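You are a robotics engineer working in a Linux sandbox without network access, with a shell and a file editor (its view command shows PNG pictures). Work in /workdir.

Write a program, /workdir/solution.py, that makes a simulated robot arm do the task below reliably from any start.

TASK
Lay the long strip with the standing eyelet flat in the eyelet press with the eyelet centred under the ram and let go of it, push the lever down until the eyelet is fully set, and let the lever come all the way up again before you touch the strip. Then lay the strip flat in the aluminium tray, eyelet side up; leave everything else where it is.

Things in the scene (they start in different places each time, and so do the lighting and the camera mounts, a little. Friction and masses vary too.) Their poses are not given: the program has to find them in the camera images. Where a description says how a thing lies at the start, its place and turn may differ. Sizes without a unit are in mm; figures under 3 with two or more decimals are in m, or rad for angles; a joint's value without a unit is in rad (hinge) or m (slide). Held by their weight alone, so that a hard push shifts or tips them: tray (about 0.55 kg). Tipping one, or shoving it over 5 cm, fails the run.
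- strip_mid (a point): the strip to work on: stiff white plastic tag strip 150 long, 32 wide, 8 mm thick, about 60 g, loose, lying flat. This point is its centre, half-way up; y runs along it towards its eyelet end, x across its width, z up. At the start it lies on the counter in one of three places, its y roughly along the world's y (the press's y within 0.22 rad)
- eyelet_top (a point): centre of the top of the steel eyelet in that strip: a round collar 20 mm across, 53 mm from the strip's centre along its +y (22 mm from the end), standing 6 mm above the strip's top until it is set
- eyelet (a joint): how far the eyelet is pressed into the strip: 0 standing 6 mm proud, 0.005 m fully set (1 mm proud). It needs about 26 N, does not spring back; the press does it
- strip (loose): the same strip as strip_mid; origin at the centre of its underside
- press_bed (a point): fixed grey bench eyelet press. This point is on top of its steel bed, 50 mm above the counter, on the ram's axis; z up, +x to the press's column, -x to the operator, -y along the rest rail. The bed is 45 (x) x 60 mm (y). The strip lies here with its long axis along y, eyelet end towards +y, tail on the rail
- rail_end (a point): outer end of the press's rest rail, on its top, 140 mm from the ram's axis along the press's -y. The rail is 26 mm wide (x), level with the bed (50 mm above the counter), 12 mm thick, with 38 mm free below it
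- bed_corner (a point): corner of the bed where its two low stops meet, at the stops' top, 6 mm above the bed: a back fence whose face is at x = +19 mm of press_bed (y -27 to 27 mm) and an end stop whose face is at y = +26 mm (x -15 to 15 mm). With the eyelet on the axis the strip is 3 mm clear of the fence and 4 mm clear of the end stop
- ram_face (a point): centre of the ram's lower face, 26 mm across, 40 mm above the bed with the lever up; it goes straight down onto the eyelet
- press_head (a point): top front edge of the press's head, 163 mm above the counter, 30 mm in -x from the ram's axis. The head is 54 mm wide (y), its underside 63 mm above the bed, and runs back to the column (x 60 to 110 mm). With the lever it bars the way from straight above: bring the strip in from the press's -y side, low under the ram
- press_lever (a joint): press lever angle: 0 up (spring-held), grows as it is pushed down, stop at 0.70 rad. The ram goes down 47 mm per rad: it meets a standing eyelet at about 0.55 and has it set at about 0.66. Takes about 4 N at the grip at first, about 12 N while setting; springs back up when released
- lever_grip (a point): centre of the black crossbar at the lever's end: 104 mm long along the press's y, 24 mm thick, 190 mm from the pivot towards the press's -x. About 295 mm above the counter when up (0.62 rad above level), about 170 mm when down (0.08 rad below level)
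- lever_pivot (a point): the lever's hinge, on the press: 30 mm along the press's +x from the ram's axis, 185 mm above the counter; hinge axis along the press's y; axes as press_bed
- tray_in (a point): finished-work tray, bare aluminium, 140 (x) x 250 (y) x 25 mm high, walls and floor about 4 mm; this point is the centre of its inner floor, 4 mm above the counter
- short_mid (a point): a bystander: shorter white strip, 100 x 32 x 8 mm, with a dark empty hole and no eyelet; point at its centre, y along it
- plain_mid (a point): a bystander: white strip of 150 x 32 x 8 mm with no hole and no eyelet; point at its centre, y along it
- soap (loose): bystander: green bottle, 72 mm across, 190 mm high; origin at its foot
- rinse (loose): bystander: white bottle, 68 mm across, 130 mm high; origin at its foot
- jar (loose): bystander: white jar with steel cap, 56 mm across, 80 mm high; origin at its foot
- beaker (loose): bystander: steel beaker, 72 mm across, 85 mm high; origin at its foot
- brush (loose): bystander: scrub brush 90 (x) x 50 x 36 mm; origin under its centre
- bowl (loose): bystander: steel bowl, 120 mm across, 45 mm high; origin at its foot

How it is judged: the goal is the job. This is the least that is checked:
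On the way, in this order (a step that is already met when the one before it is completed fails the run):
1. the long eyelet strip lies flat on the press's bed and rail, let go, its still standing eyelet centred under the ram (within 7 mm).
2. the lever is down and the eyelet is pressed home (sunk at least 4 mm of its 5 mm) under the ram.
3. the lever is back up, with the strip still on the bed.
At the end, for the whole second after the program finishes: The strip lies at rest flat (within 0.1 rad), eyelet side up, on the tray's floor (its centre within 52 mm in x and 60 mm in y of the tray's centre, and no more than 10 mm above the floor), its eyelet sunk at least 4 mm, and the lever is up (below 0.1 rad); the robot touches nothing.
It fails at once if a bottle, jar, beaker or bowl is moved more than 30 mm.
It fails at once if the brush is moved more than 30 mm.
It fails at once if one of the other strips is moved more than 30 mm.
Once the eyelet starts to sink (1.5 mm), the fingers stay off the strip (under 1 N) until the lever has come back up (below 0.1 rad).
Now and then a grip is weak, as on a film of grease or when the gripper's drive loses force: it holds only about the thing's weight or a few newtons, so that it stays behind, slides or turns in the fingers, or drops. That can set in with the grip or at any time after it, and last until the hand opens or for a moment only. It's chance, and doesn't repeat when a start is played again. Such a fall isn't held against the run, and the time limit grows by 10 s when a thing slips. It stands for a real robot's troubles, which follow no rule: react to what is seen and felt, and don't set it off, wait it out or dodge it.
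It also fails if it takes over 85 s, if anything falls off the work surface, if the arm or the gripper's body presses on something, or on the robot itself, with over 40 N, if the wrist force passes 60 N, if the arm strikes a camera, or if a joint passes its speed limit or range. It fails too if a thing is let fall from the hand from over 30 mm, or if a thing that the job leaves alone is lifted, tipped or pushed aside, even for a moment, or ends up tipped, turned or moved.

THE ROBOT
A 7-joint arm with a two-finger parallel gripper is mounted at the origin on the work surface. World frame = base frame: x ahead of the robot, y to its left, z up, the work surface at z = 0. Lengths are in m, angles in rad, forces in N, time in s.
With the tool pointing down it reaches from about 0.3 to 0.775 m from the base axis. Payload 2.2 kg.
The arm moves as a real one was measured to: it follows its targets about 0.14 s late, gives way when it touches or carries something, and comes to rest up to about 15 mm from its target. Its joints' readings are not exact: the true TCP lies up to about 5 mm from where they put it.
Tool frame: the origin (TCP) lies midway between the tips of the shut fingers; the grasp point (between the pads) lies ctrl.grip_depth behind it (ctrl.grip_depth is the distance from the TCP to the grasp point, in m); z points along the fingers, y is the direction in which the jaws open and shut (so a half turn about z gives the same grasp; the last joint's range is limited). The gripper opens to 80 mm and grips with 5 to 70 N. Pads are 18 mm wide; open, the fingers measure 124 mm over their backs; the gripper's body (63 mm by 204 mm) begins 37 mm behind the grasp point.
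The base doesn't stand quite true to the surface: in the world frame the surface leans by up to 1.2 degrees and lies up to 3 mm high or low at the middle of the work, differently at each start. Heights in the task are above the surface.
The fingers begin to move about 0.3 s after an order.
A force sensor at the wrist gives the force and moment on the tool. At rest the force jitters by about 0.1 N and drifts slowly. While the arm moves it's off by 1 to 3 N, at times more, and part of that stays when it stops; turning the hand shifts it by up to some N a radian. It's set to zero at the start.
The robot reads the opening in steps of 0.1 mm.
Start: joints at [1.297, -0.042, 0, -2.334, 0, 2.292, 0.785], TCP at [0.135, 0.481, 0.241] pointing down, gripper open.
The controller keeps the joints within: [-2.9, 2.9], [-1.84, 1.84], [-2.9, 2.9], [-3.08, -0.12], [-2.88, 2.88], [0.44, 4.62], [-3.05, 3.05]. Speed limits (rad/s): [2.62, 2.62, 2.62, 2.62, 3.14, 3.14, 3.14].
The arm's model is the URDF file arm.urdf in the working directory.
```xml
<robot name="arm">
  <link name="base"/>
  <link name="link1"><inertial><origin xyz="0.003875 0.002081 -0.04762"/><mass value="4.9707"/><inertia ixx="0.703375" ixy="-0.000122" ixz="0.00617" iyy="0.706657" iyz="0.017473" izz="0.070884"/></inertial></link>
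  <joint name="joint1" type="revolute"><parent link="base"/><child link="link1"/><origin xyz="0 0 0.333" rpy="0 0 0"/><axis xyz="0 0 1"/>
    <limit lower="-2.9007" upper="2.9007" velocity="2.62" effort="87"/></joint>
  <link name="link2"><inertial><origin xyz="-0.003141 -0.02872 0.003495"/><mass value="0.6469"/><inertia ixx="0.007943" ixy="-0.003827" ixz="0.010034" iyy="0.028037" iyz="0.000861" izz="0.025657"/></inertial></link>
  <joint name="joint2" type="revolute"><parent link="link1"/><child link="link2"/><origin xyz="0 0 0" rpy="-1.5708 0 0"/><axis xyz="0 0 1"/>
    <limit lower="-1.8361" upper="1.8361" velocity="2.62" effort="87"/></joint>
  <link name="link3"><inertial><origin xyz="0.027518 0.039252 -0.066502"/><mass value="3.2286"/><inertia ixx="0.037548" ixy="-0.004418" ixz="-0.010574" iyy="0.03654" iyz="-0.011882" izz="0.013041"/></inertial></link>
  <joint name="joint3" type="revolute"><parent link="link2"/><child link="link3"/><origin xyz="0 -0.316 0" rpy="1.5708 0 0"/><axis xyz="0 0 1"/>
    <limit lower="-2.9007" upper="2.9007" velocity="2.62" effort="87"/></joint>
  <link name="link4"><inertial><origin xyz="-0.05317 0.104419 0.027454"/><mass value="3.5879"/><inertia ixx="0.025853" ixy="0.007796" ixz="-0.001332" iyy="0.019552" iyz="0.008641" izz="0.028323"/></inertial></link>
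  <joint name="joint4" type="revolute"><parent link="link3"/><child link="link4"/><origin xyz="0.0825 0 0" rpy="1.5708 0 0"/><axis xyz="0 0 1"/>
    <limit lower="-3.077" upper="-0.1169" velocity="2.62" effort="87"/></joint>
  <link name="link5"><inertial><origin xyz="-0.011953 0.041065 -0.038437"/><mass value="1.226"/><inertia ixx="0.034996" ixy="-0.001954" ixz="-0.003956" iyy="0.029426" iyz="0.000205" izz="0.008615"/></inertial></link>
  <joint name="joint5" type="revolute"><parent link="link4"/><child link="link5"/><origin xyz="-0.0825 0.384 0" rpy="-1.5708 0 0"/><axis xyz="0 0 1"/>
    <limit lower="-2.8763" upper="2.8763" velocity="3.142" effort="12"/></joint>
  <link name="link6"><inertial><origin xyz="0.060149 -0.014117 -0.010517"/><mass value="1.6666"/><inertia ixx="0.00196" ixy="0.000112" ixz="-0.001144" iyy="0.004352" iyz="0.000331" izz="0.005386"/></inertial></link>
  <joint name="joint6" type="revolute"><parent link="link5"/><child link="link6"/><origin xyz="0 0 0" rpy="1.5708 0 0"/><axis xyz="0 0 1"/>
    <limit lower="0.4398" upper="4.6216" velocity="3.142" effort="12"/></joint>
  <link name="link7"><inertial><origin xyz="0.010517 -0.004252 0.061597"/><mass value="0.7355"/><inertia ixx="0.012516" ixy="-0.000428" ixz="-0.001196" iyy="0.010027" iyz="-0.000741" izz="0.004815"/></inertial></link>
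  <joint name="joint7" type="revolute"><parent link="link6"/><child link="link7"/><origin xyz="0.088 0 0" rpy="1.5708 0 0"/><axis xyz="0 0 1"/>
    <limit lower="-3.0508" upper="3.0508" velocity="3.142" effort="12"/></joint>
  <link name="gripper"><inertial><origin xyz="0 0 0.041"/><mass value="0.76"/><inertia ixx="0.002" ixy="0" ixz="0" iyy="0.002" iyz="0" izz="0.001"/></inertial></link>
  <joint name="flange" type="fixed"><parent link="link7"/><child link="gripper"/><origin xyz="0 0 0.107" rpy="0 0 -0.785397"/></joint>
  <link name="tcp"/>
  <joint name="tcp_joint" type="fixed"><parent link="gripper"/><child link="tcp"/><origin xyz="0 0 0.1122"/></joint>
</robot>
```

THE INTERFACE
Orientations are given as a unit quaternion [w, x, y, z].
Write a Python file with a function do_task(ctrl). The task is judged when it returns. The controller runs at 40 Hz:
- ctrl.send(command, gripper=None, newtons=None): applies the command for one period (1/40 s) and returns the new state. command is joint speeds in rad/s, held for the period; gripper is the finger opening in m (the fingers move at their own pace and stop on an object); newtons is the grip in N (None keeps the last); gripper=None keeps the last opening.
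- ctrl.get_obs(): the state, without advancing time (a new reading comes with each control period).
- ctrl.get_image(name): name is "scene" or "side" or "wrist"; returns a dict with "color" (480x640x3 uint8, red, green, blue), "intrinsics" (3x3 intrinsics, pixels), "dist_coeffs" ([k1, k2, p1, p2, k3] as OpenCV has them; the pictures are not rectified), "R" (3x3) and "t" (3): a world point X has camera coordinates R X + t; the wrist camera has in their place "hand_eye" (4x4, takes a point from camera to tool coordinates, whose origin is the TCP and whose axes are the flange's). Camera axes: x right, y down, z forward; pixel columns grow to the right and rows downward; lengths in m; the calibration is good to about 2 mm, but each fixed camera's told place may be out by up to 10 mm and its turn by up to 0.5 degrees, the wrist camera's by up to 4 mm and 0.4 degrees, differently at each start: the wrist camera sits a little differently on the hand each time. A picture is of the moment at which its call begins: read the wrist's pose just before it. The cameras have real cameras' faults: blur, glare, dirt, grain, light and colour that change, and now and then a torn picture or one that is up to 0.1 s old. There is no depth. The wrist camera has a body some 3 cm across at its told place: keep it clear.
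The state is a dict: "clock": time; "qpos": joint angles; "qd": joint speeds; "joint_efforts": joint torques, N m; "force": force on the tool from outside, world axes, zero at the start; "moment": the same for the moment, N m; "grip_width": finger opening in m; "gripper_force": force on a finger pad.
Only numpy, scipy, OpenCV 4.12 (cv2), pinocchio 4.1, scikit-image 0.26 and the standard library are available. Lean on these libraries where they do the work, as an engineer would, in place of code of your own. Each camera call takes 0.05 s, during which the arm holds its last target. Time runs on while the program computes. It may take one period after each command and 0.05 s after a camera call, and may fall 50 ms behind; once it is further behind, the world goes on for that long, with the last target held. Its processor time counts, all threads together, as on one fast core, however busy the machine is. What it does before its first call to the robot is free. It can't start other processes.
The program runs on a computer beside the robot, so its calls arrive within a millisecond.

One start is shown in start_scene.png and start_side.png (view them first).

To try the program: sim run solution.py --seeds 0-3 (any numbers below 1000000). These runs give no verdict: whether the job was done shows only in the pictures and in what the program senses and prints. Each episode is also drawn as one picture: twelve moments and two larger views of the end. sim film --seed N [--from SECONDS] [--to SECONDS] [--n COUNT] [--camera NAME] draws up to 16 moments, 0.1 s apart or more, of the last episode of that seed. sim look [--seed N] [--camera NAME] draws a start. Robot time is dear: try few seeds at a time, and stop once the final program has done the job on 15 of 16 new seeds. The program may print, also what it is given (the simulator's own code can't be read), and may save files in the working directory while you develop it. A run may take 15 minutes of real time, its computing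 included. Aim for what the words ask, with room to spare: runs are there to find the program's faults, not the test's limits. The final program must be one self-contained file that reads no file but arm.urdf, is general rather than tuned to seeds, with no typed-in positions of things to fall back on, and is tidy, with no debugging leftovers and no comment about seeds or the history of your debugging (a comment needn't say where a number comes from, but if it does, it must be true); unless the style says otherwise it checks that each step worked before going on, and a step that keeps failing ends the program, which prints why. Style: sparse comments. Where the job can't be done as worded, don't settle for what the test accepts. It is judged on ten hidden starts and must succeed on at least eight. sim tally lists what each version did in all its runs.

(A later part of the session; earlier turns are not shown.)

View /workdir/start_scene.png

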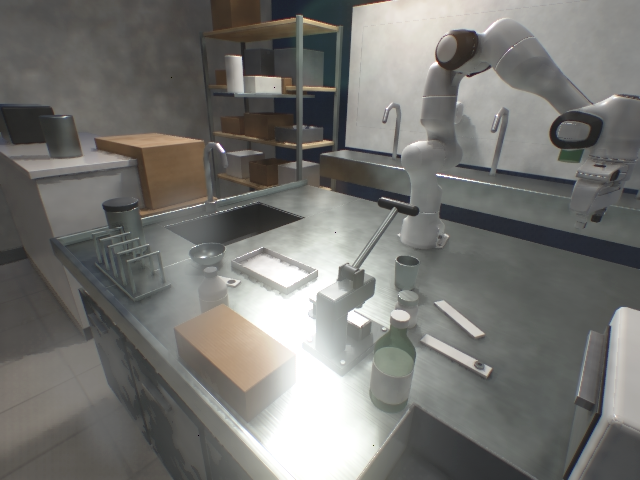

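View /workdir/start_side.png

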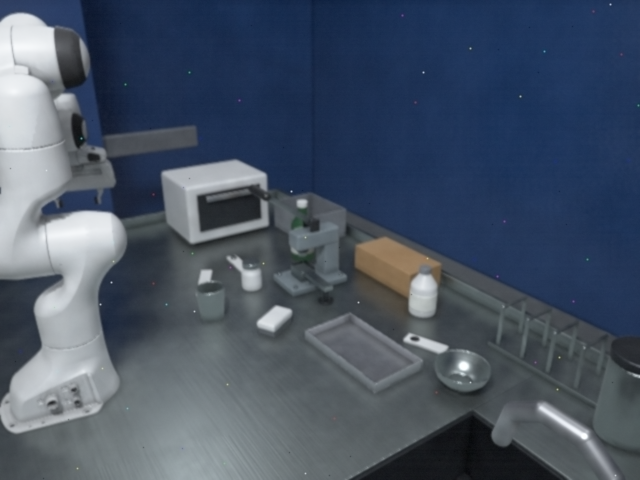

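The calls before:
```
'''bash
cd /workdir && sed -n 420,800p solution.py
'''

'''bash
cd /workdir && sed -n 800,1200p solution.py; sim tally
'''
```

```text


def hide_press(maps, press):
    bar, ball = bar_centre(0), corners(-9, 9, -9, 9, -9, 9)
    for part in (corners(-30, 110, -27, 27, 113, 190), corners(60, 110, -27, 27, 21, 113),
                 bar + corners(-14, 14, -55, 55, -5, 5), np.vstack([bar + ball, PIVOT + ball])):
        maps.hide(press, part)


def find_things(views):
    """Find each thing in turn, blanking it out of the pictures so that it isn't taken for the next."""
    maps, found = EdgeMaps(views), {}

    def find(name, shape, levels, yaws, count, least, radius=0.0):
        guesses = [T for T in maps.search(shape, levels, yaws, count)
                   if all(apart(T, found[other]) > 0.9 * (radius + VESSELS[other].radius) for other in VESSELS if other in found)]
        fits = ranked(shape, guesses, views, STANDS)
        if not fits or fits[0][0] < least:
            raise Failure(f"can't find the {name}")
        found[name] = fits[0][1]
        return found[name]

    press = find("press", PRESS, (0.023, 0.05, 0.162, 0.295), np.arange(-0.54, 0.55, 0.06), 3, 0.3)
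    hide_press(maps, press)
    maps.hide(press, corners(-65, 115, -62, 62, 0, 21))
    maps.hide(press, corners(-16, 16, -144, 0, 20, 50))
    strips = long_strips(maps)
    if not strips or strips[0][0] < 1.5:
        raise Failure("can't find the strip with the eyelet")
    found["strip"] = strips[0][1]
    maps.hide(found["strip"], corners(-19, 19, -78, 78, 0, 8))
    maps.hide(find("plain strip", LONG_STRIP, [STRIP_THICK], ALL_ROUND, 4, 0.3), corners(-19, 19, -78, 78, 0, 8))
    tray = find("tray", TRAY, [0.025], np.arange(-0.7, 0.71, 0.05), 3, 0.25)
    found["tray"] = refine(TRAY, tray, views, STANDS, 0.008)[1]
    maps.hide(found["tray"], corners(-76, 76, -131, 131, 0, 25))
    maps.hide(find("brush", BRUSH, [0.034], ALL_ROUND[::2], 4, 0.3), corners(-48, 48, -28, 28, 0, 36))
    maps.hide(find("short strip", SHORT_STRIP, [STRIP_THICK], ALL_ROUND, 4, 0.3), corners(-19, 19, -53, 53, 0, 8))
    for name, (shape, radius, height) in VESSELS.items():
        T = find(name, shape, [height], [0.0], 16, 0.15, radius)
        profile = (radius + 3 * MM, 0), (radius + 3 * MM, min(height, 0.12)), (0.02, height)
        maps.hide(T, [(r * np.cos(a), r * np.sin(a), z) for a in np.arange(12) * np.pi / 6 for r, z in profile])
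    return found


# ---------------------------------------------------------------- the arm

class Kinematics:
    LOW = np.array([-2.9, -1.84, -2.9, -3.08, -2.88, 0.44, -3.05]) + 0.1
    HIGH = np.array([2.9, 1.84, 2.9, -0.12, 2.88, 4.62, 3.05]) - 0.1

    def __init__(self):
        self.model = pin.buildModelFromUrdf("arm.urdf")
        self.data = self.model.createData()
        self.tcp, self.flange = self.model.getFrameId("tcp"), self.model.getFrameId("gripper")

    def fk(self, q):
        pin.framesForwardKinematics(self.model, self.data, q)
        return self.data.oMf[self.tcp].homogeneous

    def jacobian(self, q, frame):
        return pin.computeFrameJacobian(self.model, self.data, q, frame, pin.LOCAL_WORLD_ALIGNED)

    def ik(self, goal, q):
        """The solution near q with the same joint 3, which swivels the elbow. None if there is none."""
        q, free = q.copy(), [0, 1, 3, 4, 5, 6]
        for _ in range(30):
            T = self.fk(q)
            error = np.concatenate([goal[:3, 3] - T[:3, 3], pin.log3(goal[:3, :3] @ T[:3, :3].T)])
            if np.abs(error).max() < 2e-6:
                return q if np.all((q > self.LOW) & (q < self.HIGH)) else None
            J = self.jacobian(q, self.tcp)[:, free]
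            step = J.T @ np.linalg.solve(J @ J.T + 1e-6 * np.eye(6), error)
            q[free] += step / max(1, 2 * np.abs(step).max())
        return None

    def solve(self, goal, swivel=0.0):
        bearing = np.arctan2(goal[1, 3], goal[0, 3])
        wrist = (bearing - yaw_of(goal) + 1.25 * np.pi) % (2 * np.pi) - np.pi
        return self.ik(goal, np.array([bearing - 0.8 * swivel, 0.3, swivel, -2.1, 0, 2.4, wrist]))

    def straight(self, q, *goals):
        """Joint path from q along straight lines through the goals."""
        path = [q]
        for goal in goals:
            start = self.fk(path[-1])
            turn = pin.log3(goal[:3, :3] @ start[:3, :3].T)
            n = int(np.linalg.norm((goal - start)[:3, 3]) / 0.01 + np.linalg.norm(turn) / 0.1) + 1
            for u in np.arange(1, n + 1) / n:
                T = start + u * (goal - start)
                T[:3, :3] = pin.exp3(u * turn) @ start[:3, :3]
                path.append(self.ik(T, path[-1]))
                if path[-1] is None:
                    raise Failure("a move is out of the arm's reach")
        return path

    def trajectory(self, path, speed, ramp):
        """One set of joints per period: a steady pace along the path, with its ends and corners rounded off."""
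        path = np.array(path)
        tips = np.array([self.fk(q)[:3, 3] for q in path])
        spans = np.maximum(np.linalg.norm(np.diff(tips, axis=0), axis=1) / speed, np.abs(np.diff(path, axis=0)).max(1) / 1.3)
        times = np.r_[0, np.cumsum(spans + 1e-6)]
        kernel = np.hanning(round(ramp / DT) + 2)[1:-1]
        clock = np.arange(1 - len(kernel), int(times[-1] / DT) + len(kernel) + 1) * DT
        return np.array([np.convolve(np.interp(clock, times, joint), kernel / kernel.sum(), "valid") for joint in path.T]).T


class Arm(Kinematics):
    """Follows joint paths closely by offsetting the arm's own soft servo, whose gains and friction were measured."""
    JOINT_STIFFNESS, TOOL_STIFFNESS = np.diag([40.0, 30, 50, 25, 35, 25, 10]), np.diag([400.0] * 3 + [15] * 3)
    JOINT_DAMPING, TOOL_DAMPING = np.diag([4.0, 6, 5, 5, 3, 2, 1]), np.diag([37.0] * 3 + [2] * 3)
    FRICTION = np.array([0.7, 1.45, 0.7, 0.85, 1.07, 0.49, 0.39])

    def __init__(self, ctrl):
        super().__init__()
        self.ctrl, self.obs = ctrl, ctrl.get_obs()
        self.target = self.obs["qpos"].copy()
        self.recent = [self.target.copy()] * 3
        self.integral = np.zeros(7)
        self.opening, self.holding = 0.08, False

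    @property
    def q(self):
        return self.recent[-1]

    @property
    def aim(self):
        return self.fk(self.q)

    @property
    def tool(self):
        return self.fk(self.obs["qpos"])

    def step(self, q):
        older, old, _ = self.recent = self.recent[1:] + [q]
        speed, last_speed, error = (q - old) / DT, (old - older) / DT, older - self.obs["qpos"]
        J = self.jacobian(q, self.flange)
        torque = (pin.rnea(self.model, self.data, q, speed, (speed - last_speed) / DT).copy()
                  - pin.computeGeneralizedGravity(self.model, self.data, q)
                  + (self.JOINT_DAMPING + J.T @ self.TOOL_DAMPING @ J) @ (speed + 0.7 * (last_speed - self.obs["qd"]))
                  + 0.8 * self.FRICTION * np.tanh((speed + 12 * error) / 0.03))
        self.integral = np.clip(self.integral + 8 * DT * error, -0.04, 0.04)
        offset = np.linalg.solve(self.JOINT_STIFFNESS + J.T @ self.TOOL_STIFFNESS @ J, torque)
        command = np.clip((old + offset + 2 * error + self.integral - self.target) / DT, -2.2, 2.2)
        self.obs = self.ctrl.send(command, gripper=self.opening, newtons=GRIP_NEWTONS)
        self.target += command * DT

    def wait(self, seconds):
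        for _ in range(round(seconds / DT)):
            self.step(self.q)

    def lost_hold(self):
        return self.holding and abs(self.obs["grip_width"] - STRIP_WIDTH) > 0.006

    def follow(self, path, speed, ramp=0.3, limit=20.0):
        """Stops early if the strip leaves the fingers, and backs off if the hand runs into something."""
        plan, rest = self.trajectory(path, speed, ramp), self.obs["force"]
        k, rate = 0.0, 1.0
        while k < len(plan) - 1 and rate > 0:
            rate = rate - 0.1 if self.lost_hold() or rate < 1 else 1.0
            k = min(k + max(rate, 0), len(plan) - 1)
            self.step(np.array([np.interp(k, np.arange(len(plan)), joint) for joint in plan.T]))
            if np.linalg.norm(self.obs["force"] - rest) > limit:
                for q in self.trajectory(plan[max(0, int(k) - 12):int(k) + 1][::-1], 0.2, 0.1):
                    self.step(q)
                raise Slip("the strip caught on something") if self.holding else Failure("ran into something")
        if rate < 1 or self.lost_hold():
            raise Slip("the strip left the fingers")

    def move(self, *goals, speed=0.15, limit=20.0):
        self.follow(self.straight(self.q, *goals), speed, limit=limit)

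    def push(self, goals, speed, newtons):
        """Creep along the goals until the upward force has grown by newtons. Returns whether it did."""
        forces = []
        for _ in range(4):
            self.step(self.q)
            forces.append(self.obs["force"][2])
        rest = np.mean(forces[1:])
        for q in self.trajectory(self.straight(self.q, *goals), speed, 0.15):
            self.step(q)
            forces.append(self.obs["force"][2])
            if self.lost_hold():
                raise Slip("the strip left the fingers")
            if min(forces[-2:]) - rest > newtons:
                return True
        return False

    def touch_down(self, depth):
        """Go down to contact, at most by depth. Returns the tool's pose at contact, or None."""
        if not self.push([raised(self.aim, -depth)], 0.018, 3.5):
            return None
        return raised(self.aim, self.tool[2, 3] - self.aim[2, 3])

    def fingers(self, opening):
        """Set the opening and wait until the fingers have stopped."""
        self.opening, self.holding = opening, False
        self.wait(0.35)
        for _ in range(50):
            width = self.obs["grip_width"]
            self.wait(2 * DT)
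            if abs(self.obs["grip_width"] - width) < 0.3 * MM or abs(self.obs["grip_width"] - opening) < 1.5 * MM:
                break


# ---------------------------------------------------------------- clearance and routes

Grasp = namedtuple("Grasp", "lean offset")
SWIVELS = (0.0, 0.5, -0.5, 1.0, -1.0)
ROOMY, TIGHT = 0.016, 0.004
HOVER, HANG = 0.06, 0.14


def tool_on_strip(grasp):
    """The fingertips' lower corners end 1 mm over the strip's underside, offset towards its tail."""
    return hand((0, -grasp.offset, MM + 0.009 * abs(np.sin(grasp.lean))), grasp.lean)


def descent(strip, grasp):
    return [raised(strip @ tool_on_strip(grasp), height) for height in (HOVER, HOVER / 2, 0)]


def sweep(strip, grasp):
    """Tool poses that lay a dangling strip flat: an arc about its low end."""
    side, length = np.copysign(1, grasp.offset), STRIP_HALF + abs(grasp.offset) - 0.005
    arc = [strip @ pose((0, side * length * (1 - np.cos(a)), length * np.sin(a))) @ tool_on_strip(grasp)
           for a in np.linspace(1.4, 0.2, 7)]
    return [raised(arc[0], 0.03)] + arc


def moved(T, balls):
    return np.c_[apply(T, balls[:, :3]), balls[:, 3]]


# The robot and the strip as balls (x, y, z, radius). The fingers' are undersized, as they are placed more exactly.
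LINK_BALLS = {joint: np.array(balls) * MM for joint, balls in {
    4: [(0, 0, 0, 85), (-82, 60, 0, 70)],
    5: [(0, 0, -260, 62), (0, 8, -210, 62), (0, 35, -160, 55), (0, 68, -115, 48), (0, 82, -60, 48), (0, 80, 0, 58)],
    6: [(0, 0, 0, 58), (45, 8, 5, 58), (88, 35, 0, 55), (88, -15, 0, 52)],
    7: [(0, 0, 80, 50), (42, 42, 82, 36)]}.items()}
HAND_BALLS = np.array(
    [(x, y, z, 12) for x in (-19.5, 19.5) for y in np.linspace(-92, 92, 11) for z in (-58, -79, -100)]
    + [(66, 11, -92, 22), (45, 11, -100, 18)]
    + [(0, side * (OPEN / MM / 2 + y), z, r) for side in (-1, 1) for y, z, r in ((7, -8, 2), (13, -25, 5), (15, -40, 8))]) * MM
STRIP_BALLS = np.array([(x, y, 6, 6) for x in (-11, 11) for y in np.linspace(-70, 70, 8)]) * MM


class Planner:
    def __init__(self, arm, things):
        self.arm = arm
        press, bar = things["press"], bar_centre(0)
        boxes = [(press, b) for b in (
            (-65, 115, -62, 62, 0, 27), (-30, 110, -27, 27, 113, 163), (60, 110, -27, 27, 0, 113), (14, 44, -26, 26, 163, 200),
            (-13, 13, -13, 13, 90, 113), (-23, 26, -30, 32, 0, 56), (-13, 13, -140, -30, 0, 50))]
        boxes += [(things["tray"], b) for b in (
            (-70, -66, -125, 125, 0, 25), (66, 70, -125, 125, 0, 25), (-70, 70, -125, -121, 0, 25), (-70, 70, 121, 125, 0, 25))]
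        boxes += [(things["brush"], (-45, 45, -25, 25, 0, 36)), (things["plain strip"], (-16, 16, -75, 75, 0, 8)),
                  (things["short strip"], (-16, 16, -50, 50, 0, 8))]
        spans = np.array([b for _, b in boxes]).reshape(-1, 3, 2) * MM
        self.box_frames = np.array([inv(T @ pose(span.mean(1))) for (T, _), span in zip(boxes, spans)])
        self.box_halves = (spans[:, :, 1] - spans[:, :, 0])[:, None] / 2
        feet = np.array([things[name][:3, 3] for name in ("press", "tray", "brush", "plain strip", "short strip")])
        slope = np.linalg.solve(np.cov(feet[:, :2].T) + 0.002 * np.eye(2), np.cov(feet.T)[:2, 2])
        self.counter = np.r_[slope, press[2, 3] - slope @ press[:2, 3]]
        self.posts = np.array([[(*things[name][:2, 3], self.counter_height(*things[name][:2, 3]), v.radius, v.height)]
                               for name, v in VESSELS.items()])
        self.bars = [(*apply(press, [bar - [0, 0.04, 0], bar + [0, 0.04, 0]]), BAR_RADIUS), (*apply(press, [PIVOT, bar]), 0.008)]
        self.tray = things["tray"]

    def counter_height(self, x, y):
        return self.counter @ [x, y, 1]

    def vessel_gaps(self, p):
        d = np.stack([np.linalg.norm(p[:, :2] - self.posts[..., :2], axis=2) - self.posts[..., 3],
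                      p[:, 2] - self.posts[..., 2] - self.posts[..., 4]], 2)
        return (np.linalg.norm(np.maximum(d, 0), axis=2) + np.minimum(d.max(2), 0)).min(0)

    def gap(self, balls):
        """The least distance from the balls to a thing, or to the edge of the surveyed counter."""
        p = balls[:, :3]
        d = np.abs(p @ self.box_frames[:, :3, :3].transpose(0, 2, 1) + self.box_frames[:, None, :3, 3]) - self.box_halves
        gaps = [(np.linalg.norm(np.maximum(d, 0), axis=2) + np.minimum(d.max(2), 0)).min(0), self.vessel_gaps(p),
                np.maximum(WORK_HIGH[1] + 0.01 - np.abs(p[:, 1]), p[:, 2] - 0.22), np.maximum(0.79 - p[:, 0], p[:, 2] - 0.11)]
        for a, b, r in self.bars:
            t = np.clip((p - a) @ (b - a) / ((b - a) @ (b - a)), 0, 1)
            gaps.append(np.linalg.norm(p - a - t[:, None] * (b - a), axis=1) - r)
        return (np.min(gaps, 0) - balls[:, 3]).min()

    def clearance(self, q, held=None):
        """held is the strip's pose in the hand. It must miss the vessels even if it swings down."""
        T = self.arm.fk(q)
        balls = [moved(self.arm.data.oMi[joint].homogeneous, b) for joint, b in LINK_BALLS.items()] + [moved(T, HAND_BALLS)]
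        if held is None:
            return self.gap(np.vstack(balls))
        length = STRIP_HALF + abs(inv(held)[1, 3])
        hanging = T[:3, 3] - np.outer([0.3, 0.6, 0.9], [0, 0, length])
        return min(self.gap(np.vstack(balls + [moved(T @ held, STRIP_BALLS)])), self.vessel_gaps(hanging).min() - 0.012)

    def stance(self, poses, enough=ROOMY + 0.01):
        """The elbow swivel that gives a run of tool poses the most clearance: (clearance, joints at the first pose)."""
        best = -np.inf, None
        bound = min(self.gap(moved(T, HAND_BALLS)) for T in poses)
        for swivel in SWIVELS if bound > 0 else ():
            qs = [self.arm.solve(T, swivel) for T in poses]
            if all(q is not None for q in qs):
                room = min(self.clearance(q) for q in qs)
                if room > best[0] + 2 * MM:
                    best = room, qs[0]
                if room >= min(bound - MM, enough):
                    break
        return best

    def swivel(self, poses):
        room, q = self.stance(poses)
        if room < 0:
            raise Failure("no room for the arm where it has to go")
        return q[2]

    def over(self, strip, grasp):
        return self.stance(descent(strip, grasp))

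    def free_spots(self, near, yaw):
        """Empty places for the strip on the counter, the nearest first."""
        spots = [pose((x, y, self.counter_height(x, y)), yaw)
                 for x in np.arange(0.32, 0.68, 0.025) for y in np.arange(-0.40, 0.42, 0.025)]
        for spot in sorted(spots, key=lambda T: apart(T, near)):
            in_tray = np.all(np.abs(apply(inv(self.tray), spot[:3, 3])[:2]) < [0.07, 0.125])
            if not in_tray and self.gap(moved(spot, STRIP_BALLS)) > 0.02:
                yield spot

    def route(self, start, goal, held=None):
        """A clear joint path, by a lazy search over a roadmap of places near both ends and over the counter."""
        arm, ends = self.arm, (start, goal)
        tips = [arm.fk(q) for q in ends]
        rooms = [self.clearance(q, held) for q in ends]
        if self.clearance(goal) < -3 * MM:
            raise Failure("no room for the arm where it has to go")
        lowest = min(tips[0][2, 3], tips[1][2, 3], 0.06) - 3 * MM

        def clear(q, margin):
            p = arm.fk(q)[:3, 3]
            need = min(margin, *(room - 2 * MM + 0.15 * np.linalg.norm(p - T[:3, 3]) for room, T in zip(rooms, tips)))
            return p[2] > lowest and self.clearance(q, held) > need

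        def passable(a, b, margin):
            n = int(np.abs(a - b).max() / 0.03) + 2
            return all(clear(a + (b - a) * k / n, margin) for k in sorted(range(1, n), key=lambda k: -(k & -k)))

        if passable(start, goal, 0.03):
            return [start, goal]
        nodes = [arm.ik(pose(shift) @ T, q) for q, T in zip(ends, tips) for shift in
                 [(x, y, z) for x, y in ((0, 0), (0, 0.06), (0, -0.06), (-0.06, 0), (0.05, 0)) for z in (0.02, 0.08, 0.15, 0.24)]]
        for p in itertools.product((0.33, 0.45, 0.57, 0.68), np.arange(-0.24, 0.37, 0.12), (0.16, 0.26, 0.37)):
            T = tips[1].copy()
            T[:3, 3] = p
            nodes.append(arm.solve(T, (start[2] + goal[2]) / 2))
        for margin in (0.03, 0.015):
            qs = np.array([start, goal] + [q for q in nodes if q is not None and clear(q, margin)])
            points = np.array([arm.fk(q)[:3, 3] for q in qs])
            length = np.linalg.norm(points[:, None] - points, axis=2)
            cost = np.maximum(length, 0.35 * np.abs(qs[:, None] - qs).max(2)) + 0.02
            cost[length > 0.33] = 0
            checked = set()
            for _ in range(150):
                _, before = csgraph.dijkstra(cost, indices=1, return_predecessors=True)
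                chain = [0]
                while before[chain[-1]] >= 0:
                    chain.append(before[chain[-1]])
                if chain[-1] != 1:
                    break
                for a, b in zip(chain, chain[1:]):
                    if (a, b) not in checked and not passable(qs[a], qs[b], margin):
                        cost[a, b] = cost[b, a] = 0
                        break
                    checked.add((a, b))
                else:
                    return list(qs[chain])
        raise Failure("no clear route")

    def travel(self, goal, held=None, lead=()):
        """Go to the joints goal, by way of the tool poses lead, slowly enough that rounded corners stay clear."""
        if goal is None:
```

```text
        if goal is None:
            raise Failure("a move is out of the arm's reach")
        arm = self.arm
        path = arm.straight(arm.q, *lead)
        legs = self.route(path[-1], goal, held)
        need = min(0.012, *(self.clearance(q, held) - 3 * MM for q in path + legs))
        length = np.linalg.norm(np.diff([arm.fk(q)[:3, 3] for q in path + legs], axis=0), axis=1).sum()
        for speed in min(0.5 if held is None else 0.42, 0.12 + 0.7 * length) * np.array([1, 0.65, 0.35]):
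            if all(self.clearance(q, held) > need for q in arm.trajectory(path + legs, speed, 0.45)[::2]):
                break
        arm.follow(path + legs, speed, 0.45)


# ---------------------------------------------------------------- the job

SURVEY = [((0.42, 0.37, 0.40), 0.31), ((0.59, 0.27, 0.40), 0.31), ((0.39, 0.12, 0.41), 0.31),
          ((0.58, 0.00, 0.42), 0.36), ((0.45, -0.16, 0.40), 0.36), ((0.56, -0.36, 0.38), 0.25)]
PRESS_GRASPS = [Grasp(lean, offset * MM) for lean, offsets in (
    (0.55, (22, 30)), (0.45, (32, 40, 50)), (0.35, (42, 50, 60)), (0.25, (54, 60)), (0.18, (62,))) for offset in offsets]
ANY_GRASPS = [Grasp(lean, offset * MM) for offset in (0, 20, -20, 40, -40, 60, -60) for lean in (0.2, 0, 0.4, -0.2, -0.4)]
ON_BED = pose((-0.5 * MM, -EYELET_Y - 0.5 * MM, BED))
CENTRED, CLEAR_OF_STOPS = 0.004, (0.0025, 0.0035)
TRIES = 5


class Job:
    def __init__(self, ctrl):
        self.ctrl, self.arm = ctrl, Arm(ctrl)
        self.hand_eye = self.things = self.plan = self.press = self.strip = self.held = self.grasp = None
        self.strip_model = STANDING
        self.in_transit = False

    def say(self, text):
        print(f"{self.arm.obs['clock']:5.1f} s  {text}")

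    def look(self):
        self.arm.wait(0.15)
        tool, opening = self.arm.tool, self.arm.obs["grip_width"]
        pictures = [self.ctrl.get_image("wrist") for _ in range(2)]
        self.arm.obs = self.ctrl.get_obs()
        if self.hand_eye is None:
            self.hand_eye = pictures[0]["hand_eye"]
        return View(pictures, tool, opening).mount(self.hand_eye)

    def survey(self):
        views = []
        for p, lean in SURVEY:
            self.arm.follow([self.arm.q, self.arm.solve(hand(p, lean))], 0.55, 0.45)
            views.append(self.look())
        self.hand_eye = calibrate(views, self.hand_eye)
        self.things = find_things([view.mount(self.hand_eye) for view in views])
        self.press, self.strip = self.things["press"], self.things["strip"]
        self.plan = Planner(self.arm, self.things)
        self.say(f"found the press at {self.press[:2, 3].round(3)}, the strip at {self.strip[:2, 3].round(3)}"
                 f" and the tray at {self.things['tray'][:2, 3].round(3)}")

    # -- choosing grasps

    def on_press(self, strip):
        x, y, z = apply(inv(self.press), strip[:3, 3])
        return abs(x) < 0.03 and -0.15 < y < 0 and z > 0.035

    def entry(self, grasp, strip):
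        """The strip drawn out from under the head, and to one side if a bystander is in the hand's way."""
        options = [strip @ pose((x, -0.062, 0.011)) for x in (0, -0.015, 0.015, -0.03, 0.03, -0.045)]
        return max(options, key=lambda T: min(ROOMY, *(
            self.plan.gap(moved(raised(T @ tool_on_strip(grasp), z), HAND_BALLS)) for z in (0, 0.04))))

    def press_poses(self, grasp, strip=None):
        """Tool poses at the press, from outside in: high over the entry, at it, and on to the strip in place."""
        strip = self.press @ ON_BED if strip is None else strip
        tool = tool_on_strip(grasp)
        entry, inside = self.entry(grasp, strip) @ tool, raised(strip @ tool, 0.01)
        return [raised(entry, 0.105), entry, pose((inside - entry)[:3, 3] / 2) @ entry, inside, strip @ tool]

    def over_bed(self, grasp, strip):
        """A tool pose from which the camera sees the strip on the bed from end to end."""
        options = [strip @ pose((x, y, z)) @ tool_on_strip(grasp)
                   for x, y, z in ((0, -0.035, 0.05), (-0.015, -0.03, 0.05), (0.015, -0.03, 0.05), (0, -0.02, 0.045))]
        return max(options, key=lambda T: min(ROOMY, self.plan.gap(moved(T, HAND_BALLS))))

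    def tray_place(self, grasp):
        best = -np.inf, None, None
        for x, y in ((0, 0), (-0.02, 0), (0.02, 0), (0, -0.02), (0, 0.02), (-0.02, -0.02), (-0.02, 0.02)):
            strip = self.things["tray"] @ pose((x, y, TRAY_FLOOR))
            room, q = self.plan.over(strip, grasp)
            if room > best[0] + 2 * MM:
                best = room, q, strip
            if room > ROOMY:
                break
        return best

    def room_at_pickup(self, grasp):
        if self.on_press(self.strip):
            return self.plan.stance(self.press_poses(grasp, self.strip))
        return self.plan.over(self.strip, grasp)

    @staticmethod
    def best_grasp(rooms):
        """Clearance first; among roomy grasps, the one nearest the strip's middle."""
        return max(rooms, key=lambda grasp: min(rooms[grasp], ROOMY) - 0.04 * abs(grasp.offset))

    def grasp_for_press(self):
        """The grasp to load the press with, and whether the strip can be had with it where it lies."""
        there = {grasp: self.plan.stance(self.press_poses(grasp))[0] for grasp in PRESS_GRASPS}
        both = {grasp: min(room, self.room_at_pickup(grasp)[0]) for grasp, room in there.items()}
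        ideal, direct = self.best_grasp(there), self.best_grasp(both)
        if there[ideal] < TIGHT:
            raise Failure("no room for the hand at the press")
        return (direct, True) if both[direct] >= min(0.012, there[ideal] - 2 * MM) else (ideal, False)

    def free_spot(self, near, poses_at):
        for spot in self.plan.free_spots(near, yaw_of(self.press)):
            if all(self.plan.stance(poses)[0] >= ROOMY for poses in poses_at(spot)):
                return spot
        raise Failure("no free place on the counter")

    # -- measuring

    def measure_press(self, grasp):
        """Fit the press from close by, with the arm much as it will be when loading, so that its errors cancel."""
        high, *_ = poses = self.press_poses(grasp)
        swivel = self.plan.swivel(poses)
        options = [self.arm.solve(self.press @ pose(shift) @ inv(self.press) @ high, swivel)
                   for shift in ((0.04, 0.01, 0.01), (0.02, 0, 0), (-0.03, -0.02, 0), (0, 0, 0))]
        self.plan.travel(max((q for q in options if q is not None), key=lambda q: min(self.plan.clearance(q), 0.025)))
        views = [self.look()]
        self.press = refine(PRESS, self.press, views, [0.006, 0.006, 0.004, 0.01, 0.01, 0.02])[1]
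        self.plan.travel(self.arm.solve(self.over_bed(grasp, self.press @ ON_BED), swivel))
        views.append(self.look())
        score, self.press = refine(PRESS, self.press, views, [0.004, 0.004, 0.004, 0.01, 0.01, 0.02], 0.003)
        if score < 0.25:
            raise Failure("can't make out the press from close by")
        correction = pose((self.press - self.things["press"])[:3, 3] * [1, 1, 0])
        self.things = {name: correction @ T for name, T in self.things.items()} | {"press": self.press}
        self.strip, self.plan = self.things["strip"], Planner(self.arm, self.things)

    def sight_strip(self, view):
        """Update the pose of the strip where it lies. Raises Slip if it isn't there."""
        whole, marks = self.strip_model
        expected, lift = self.strip, 0.002
        if self.on_press(expected):
            view.hide(self.press, corners(-28, 110, -25, 27, 114, 163))
            local = inv(self.press) @ expected
            expected, lift = self.press @ pose((*local[:2, 3], BED), yaw_of(local)), 0.0005
        for xs, reach, yaws in ((0, -5, 5), 12, (0,)), ((0, -9, 9), 42, (0, -0.12, 0.12)):
            guesses = [expected @ pose((x * MM, y * MM, 0), yaw) for x in xs for y in range(-reach, reach + 1, 6) for yaw in yaws]
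            score, strip = ranked(whole, guesses, [view], [0.008, 0.015, lift, 0.004, 0.004, 0.08], (12, 7, 4, 3), expected)[0]
            if score > 0.3 and support(marks, strip, [view], 0.05) > 0.25:
                self.strip = strip
                return
        raise Slip("the strip isn't where it should be")

    def check_hold(self):
        """Update the strip's pose in the hand. Raises Slip if it has gone, or if turned or slid fits the picture better."""
        view, whole = self.look(), self.strip_model[0]
        gripped, pads = view.tool @ inv(tool_on_strip(self.grasp)), pose((0, -self.grasp.offset, STRIP_THICK / 2))

        def best(pitches, slides):
            guesses = [gripped @ pads @ pose(pitch=pitch) @ inv(pads) @ pose((0, y * MM, 0)) for pitch in pitches for y in slides]
            return ranked(whole, guesses, [view], [0.001, 0.003, 0.0005, 0.005, 0.003, 0.01], (10, 5, 3))[0]

        score, strip = best([0], (0, -4, 4, -10, 10, -18, 18))
        turned, _ = best((0.15, -0.12, -0.2, -0.3, -0.45, -0.65, -0.9), (0, -8, 8))
        slid = abs((inv(gripped) @ strip)[1, 3]) > 0.007
        if self.arm.lost_hold() or slid or score < 0.88 * turned or support(whole, strip, [view], 0.05) < 0.2:
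            raise Slip("the strip has moved in the fingers")
        self.held = inv(view.tool) @ strip

    def eyelet_offset(self):
        """Where the eyelet of the strip on the bed lies from the ram's axis, with both fitted to one picture."""
        view = self.look()
        view.hide(self.strip, corners(-20, 20, -80, 80, 0, 8))
        self.press = fit(PRESS, self.press, [view], [0.001, 0.001, 0.0005, 0.002, 0.002, 0.004], (6, 4, 3))
        self.sight_strip(view.mount(self.hand_eye))
        return apply(inv(self.press) @ self.strip, [0, EYELET_Y, 0])[:2]

    # -- handling the strip

    def pick(self, grasp):
        arm, tool = self.arm, tool_on_strip(grasp)
        room, q = self.room_at_pickup(grasp)
        if room < TIGHT:
            raise Failure("no room for the hand at the strip")
        on_press = self.on_press(self.strip)
        arm.opening, self.grasp, self.in_transit = OPEN, grasp, False
        self.plan.travel(arm.solve(self.over_bed(grasp, self.strip) if on_press else descent(self.strip, grasp)[0], q[2]))
        self.sight_strip(self.look())
        if abs(arm.obs["grip_width"] - OPEN) > 3 * MM:
            arm.fingers(OPEN)
        arm.move(raised(self.strip @ tool, 0.02), raised(self.strip @ tool, 0.008), speed=0.1)
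        contact = None if on_press else arm.touch_down(0.017)
        if contact is not None:
            self.strip = raised(self.strip, contact[2, 3] + MM - (self.strip @ tool)[2, 3])
        arm.move(self.strip @ tool, speed=0.03)
        arm.fingers(0.0)
        arm.holding, self.held = True, inv(tool)
        if arm.lost_hold():
            raise Slip("the fingers missed the strip")
        if on_press:
            arm.move(raised(arm.aim, 0.009), self.entry(grasp, self.strip) @ tool, speed=0.1)
        else:
            arm.move(raised(arm.aim, 0.04), speed=0.1)
        self.check_hold()

    def carry(self, goal, swivel):
        self.in_transit = True
        self.plan.travel(self.arm.solve(goal, swivel), self.held, [raised(self.arm.aim, 0.02)])

    def put(self, strip, by_way_of=(), speed=0.12):
        """Lower the held strip to the given pose until it lands, and let go."""
        arm, tool = self.arm, strip @ inv(self.held)
        doubt = 0.007 if self.on_press(strip) else 0.013
        arm.move(*by_way_of, raised(tool, doubt), speed=speed)
        contact = arm.touch_down(2 * doubt)
        arm.move(tool if contact is None else contact, speed=0.03)
        self.strip = arm.tool @ self.held
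        arm.fingers(OPEN)
        self.held = None

    def carry_and_put(self, strip, height):
        self.carry(raised(strip @ inv(self.held), height), self.plan.swivel(descent(strip, self.grasp)))
        if height <= HOVER:
            self.strip, self.in_transit = strip, False
        self.check_hold()
        self.put(strip, [raised(strip @ inv(self.held), 0.03)])
        self.arm.move(raised(self.arm.aim, HOVER), speed=0.2)

    def move_into_the_open(self, next_grasp):
        grasp = self.best_grasp({grasp: self.room_at_pickup(grasp)[0] for grasp in ANY_GRASPS})
        spot = self.free_spot(self.strip, lambda T: (descent(T, next_grasp), descent(T, grasp)))
        self.say(f"no room to take the strip as the press needs it; moving it to {spot[:2, 3].round(3)}")
        self.pick(grasp)
        self.carry_and_put(spot, HOVER)

    def load(self):
        grasp, direct = self.grasp_for_press()
        if not direct:
            self.move_into_the_open(grasp)
        self.pick(grasp)
        if not self.on_press(self.strip):
            high, *_ = poses = self.press_poses(grasp)
            self.carry(high, self.plan.swivel(poses))
            self.check_hold()
            self.arm.move(self.entry(grasp, self.press @ ON_BED) @ inv(self.held))
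            self.strip, self.in_transit = self.press @ ON_BED, False
            self.check_hold()
        goal = self.press @ ON_BED
        self.put(goal, [raised(goal @ pose((-MM, -0.004, 0)) @ inv(self.held), 0.009)], 0.1)
        self.arm.move(raised(self.arm.aim, 0.015), self.over_bed(grasp, self.strip))
        offset = self.eyelet_offset()
        self.say(f"strip on the bed, eyelet {(offset / MM).round(1)} mm from the ram's axis")
        return np.linalg.norm(offset) < CENTRED and np.all(offset < CLEAR_OF_STOPS)

    def in_tray(self):
        strip = inv(self.things["tray"]) @ self.strip
        return np.all(np.abs(strip[:3, 3]) < [0.04, 0.04, 0.014]) and strip[2, 2] > 0.998

    def unload(self):
        if not self.in_tray():
            grasps = PRESS_GRASPS if self.on_press(self.strip) else ANY_GRASPS
            grasp = self.best_grasp({g: min(self.room_at_pickup(g)[0], self.tray_place(g)[0]) for g in grasps})
            room, _, place = self.tray_place(grasp)
            if room < TIGHT:
                raise Failure("no room for the hand at the tray")
            self.pick(grasp)
            self.carry_and_put(place, HANG)
        self.sight_strip(self.look())
        offset = apply(inv(self.things["tray"]), self.strip[:3, 3])[:2]
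        self.say(f"strip at {(offset / MM).round()} mm from the tray's centre")
        return self.in_tray()

    # -- the lever

    def sight_lever(self):
        """The press's frame as fitted to the raised lever alone, or None if the lever isn't up."""
        score, press = refine(LEVER, self.press, [self.look()], [0.005, 0.005, 0.005, 0, 0, 0.005], 0.004)
        return press if score > 0.25 and abs((press - self.press)[2, 3]) < 0.012 else None

    def pull_lever(self):
        arm, press = self.arm, self.press

        def on_bar(angle, height=0.0):
            roll = BAR_RADIUS * (0.33 - angle)
            return press @ hand(bar_centre(angle) + [roll, 0, BAR_RADIUS + height], 0)

        room, q = self.plan.stance([on_bar(0, 0.04)])
        if q is None:
            raise Failure("can't reach the lever")
        self.plan.travel(q)
        press = self.sight_lever()
        if press is None:
            raise Failure("can't see the lever")
        arm.fingers(0.0)
        arm.move(on_bar(-0.07), speed=0.1)
        arm.move(on_bar(0), on_bar(0.07), speed=0.025)
        arm.move(*(on_bar(a) for a in np.linspace(0.1, 0.5, 5)), speed=0.08)
        arm.push([on_bar(a) for a in np.linspace(0.55, 0.8, 6)], 0.025, 17.0)
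        arm.wait(0.25)
        newtons = arm.obs["force"][2]
        height = apply(inv(press), arm.tool[:3, 3])[2] - BAR_RADIUS - PIVOT[2]
        angle = LEVER_RISE - np.arcsin(height / LEVER_LENGTH)
        arm.move(*(on_bar(a) for a in np.linspace(0.6, 0, 7)), on_bar(-0.05), on_bar(0, 0.04), speed=0.1, limit=40.0)
        arm.opening = OPEN
        self.say(f"lever pushed to {angle:.3f} rad with {newtons:.0f} N")
        if self.sight_lever() is None:
            raise Failure("the lever didn't come back up")
        return angle > 0.63 and newtons > 15

    # -- after a slip

    def set_down(self):
        """Lay down a strip that has turned or slid in the fingers: where it was, or else where there is room."""
        arm, grasp = self.arm, self.grasp
        arm.holding, self.held = not arm.lost_hold(), inv(tool_on_strip(grasp))
        if not self.in_transit and not self.on_press(self.strip):
            return self.put(self.strip, speed=0.05)
        if not self.in_transit:
            high, entry, *_ = self.press_poses(grasp, self.strip)
            self.in_transit = True
            arm.move(entry, high, speed=0.1)
        spot = self.tray_place(grasp)[2] if self.strip_model is PRESSED else None
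        if spot is None or self.plan.stance(sweep(spot, grasp))[0] < TIGHT:
            spot = self.free_spot(arm.aim, lambda T: (descent(T, grasp), sweep(T, grasp)))
        above, *arc = poses = sweep(spot, grasp)
        self.plan.travel(arm.solve(above, self.plan.swivel(poses)), self.held)
        self.strip, self.in_transit = spot, False
        self.put(spot, arc, 0.08)

    def search(self):
        """Look for a dropped strip from the survey's viewpoints, the nearest first."""
        here, views = self.arm.aim, []
        for p, lean in sorted(SURVEY, key=lambda view: apart(pose(view[0]), here)):
            self.plan.travel(self.arm.solve(hand(p, lean)))
            views.append(self.look())
            maps = EdgeMaps(views)
            hide_press(maps, self.things["press"])
            for name, half in (("plain strip", 78), ("short strip", 53)):
                views[-1].hide(self.things[name], corners(-19, 19, -half, half, 0, 8))
            for spread in (STANDS, TILTED) if len(views) > 1 else ():
                strips = long_strips(maps, (0.0, 0.02, BED), spread)
                if strips and strips[0][0] > 1.5:
                    self.strip = strips[0][1]
                    self.say(f"found the strip at {self.strip[:3, 3].round(3)}")
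                    return
        raise Failure("can't find the strip lying eyelet side up")

    def recover(self):
        arm, gripped = self.arm, self.held is not None
        if gripped and arm.obs["grip_width"] > 0.004:
            self.set_down()
        arm.holding, self.held = False, None
        if gripped and not self.in_transit:
            arm.move(raised(arm.aim, 0.015))
            arm.fingers(OPEN)
            if not self.on_press(self.strip):
                arm.move(raised(self.strip @ tool_on_strip(self.grasp), HOVER))
        else:
            arm.opening = OPEN
            self.search()

    def attempt(self, step, what):
        slipped = False
        for _ in range(TRIES):
            try:
                if slipped:
                    self.recover()
                slipped = False
                if step():
                    return
            except Slip as slip:
                self.say(str(slip))
                slipped = True
        if self.held is not None:
            self.set_down()
        raise Failure(f"couldn't {what} in {TRIES} tries")

    def run(self):
        self.survey()
        self.measure_press(self.grasp_for_press()[0])
        self.attempt(self.load, "centre the strip in the press")
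        self.attempt(self.pull_lever, "push the lever home")
        self.strip_model = PRESSED
        self.attempt(self.unload, "lay the strip in the tray")
        self.say("done")


def do_task(ctrl):
    cv2.setNumThreads(1)
    job = Job(ctrl)
    try:
        job.run()
    except Failure as failure:
        job.say(f"stopped: {failure}")
version 1, dev/p0.py: 1 runs, on seeds 0; peak wrist force 0 N, highest fall 0 mm, largest shift of a thing to be left alone 0 mm
version 2, dev/p1.py: 3 runs, on seeds 0-2; peak wrist force 2 N, highest fall 0 mm, largest shift of a thing to be left alone 0 mm
version 3, dev/p2.py: 1 runs, on seeds 0; peak wrist force 2 N, highest fall 0 mm, largest shift of a thing to be left alone 0 mm
version 4, dev/p3.py: 12 runs, on seeds 0-11; peak wrist force 2 N, highest fall 0 mm, largest shift of a thing to be left alone 0 mm
version 5, dev/try.py: 1 runs, on seeds 4; peak wrist force 12 N, highest fall 0 mm, largest shift of a thing to be left alone 0 mm
version 6, dev/try.py: 4 runs, on seeds 0-3; peak wrist force 27 N, highest fall 2 mm, largest shift of a thing to be left alone 0 mm
version 7, dev/try.py: 4 runs, on seeds 0,2,5-6; peak wrist force 26 N, highest fall 0 mm, largest shift of a thing to be left alone 0 mm
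version 8, dev/try.py: 4 runs, on seeds 2,6-8; peak wrist force 27 N, highest fall 0 mm, largest shift of a thing to be left alone 0 mm
version 9, dev/try.py: 1 runs, on seeds 6; peak wrist force 26 N, highest fall 3 mm, largest shift of a thing to be left alone 15 mm
version 10, dev/try.py: 1 runs, on seeds 2; peak wrist force 25 N, highest fall 0 mm, largest shift of a thing to be left alone 0 mm
version 11, dev/try.py: 1 runs, on seeds 9; peak wrist force 26 N, highest fall 63 mm, largest shift of a thing to be left alone 0 mm
version 12, dev/try.py: 1 runs, on seeds 10; peak wrist force 6 N, highest fall 220 mm, largest shift of a thing to be left alone 0 mm
The program as it stands hasn't run.
```

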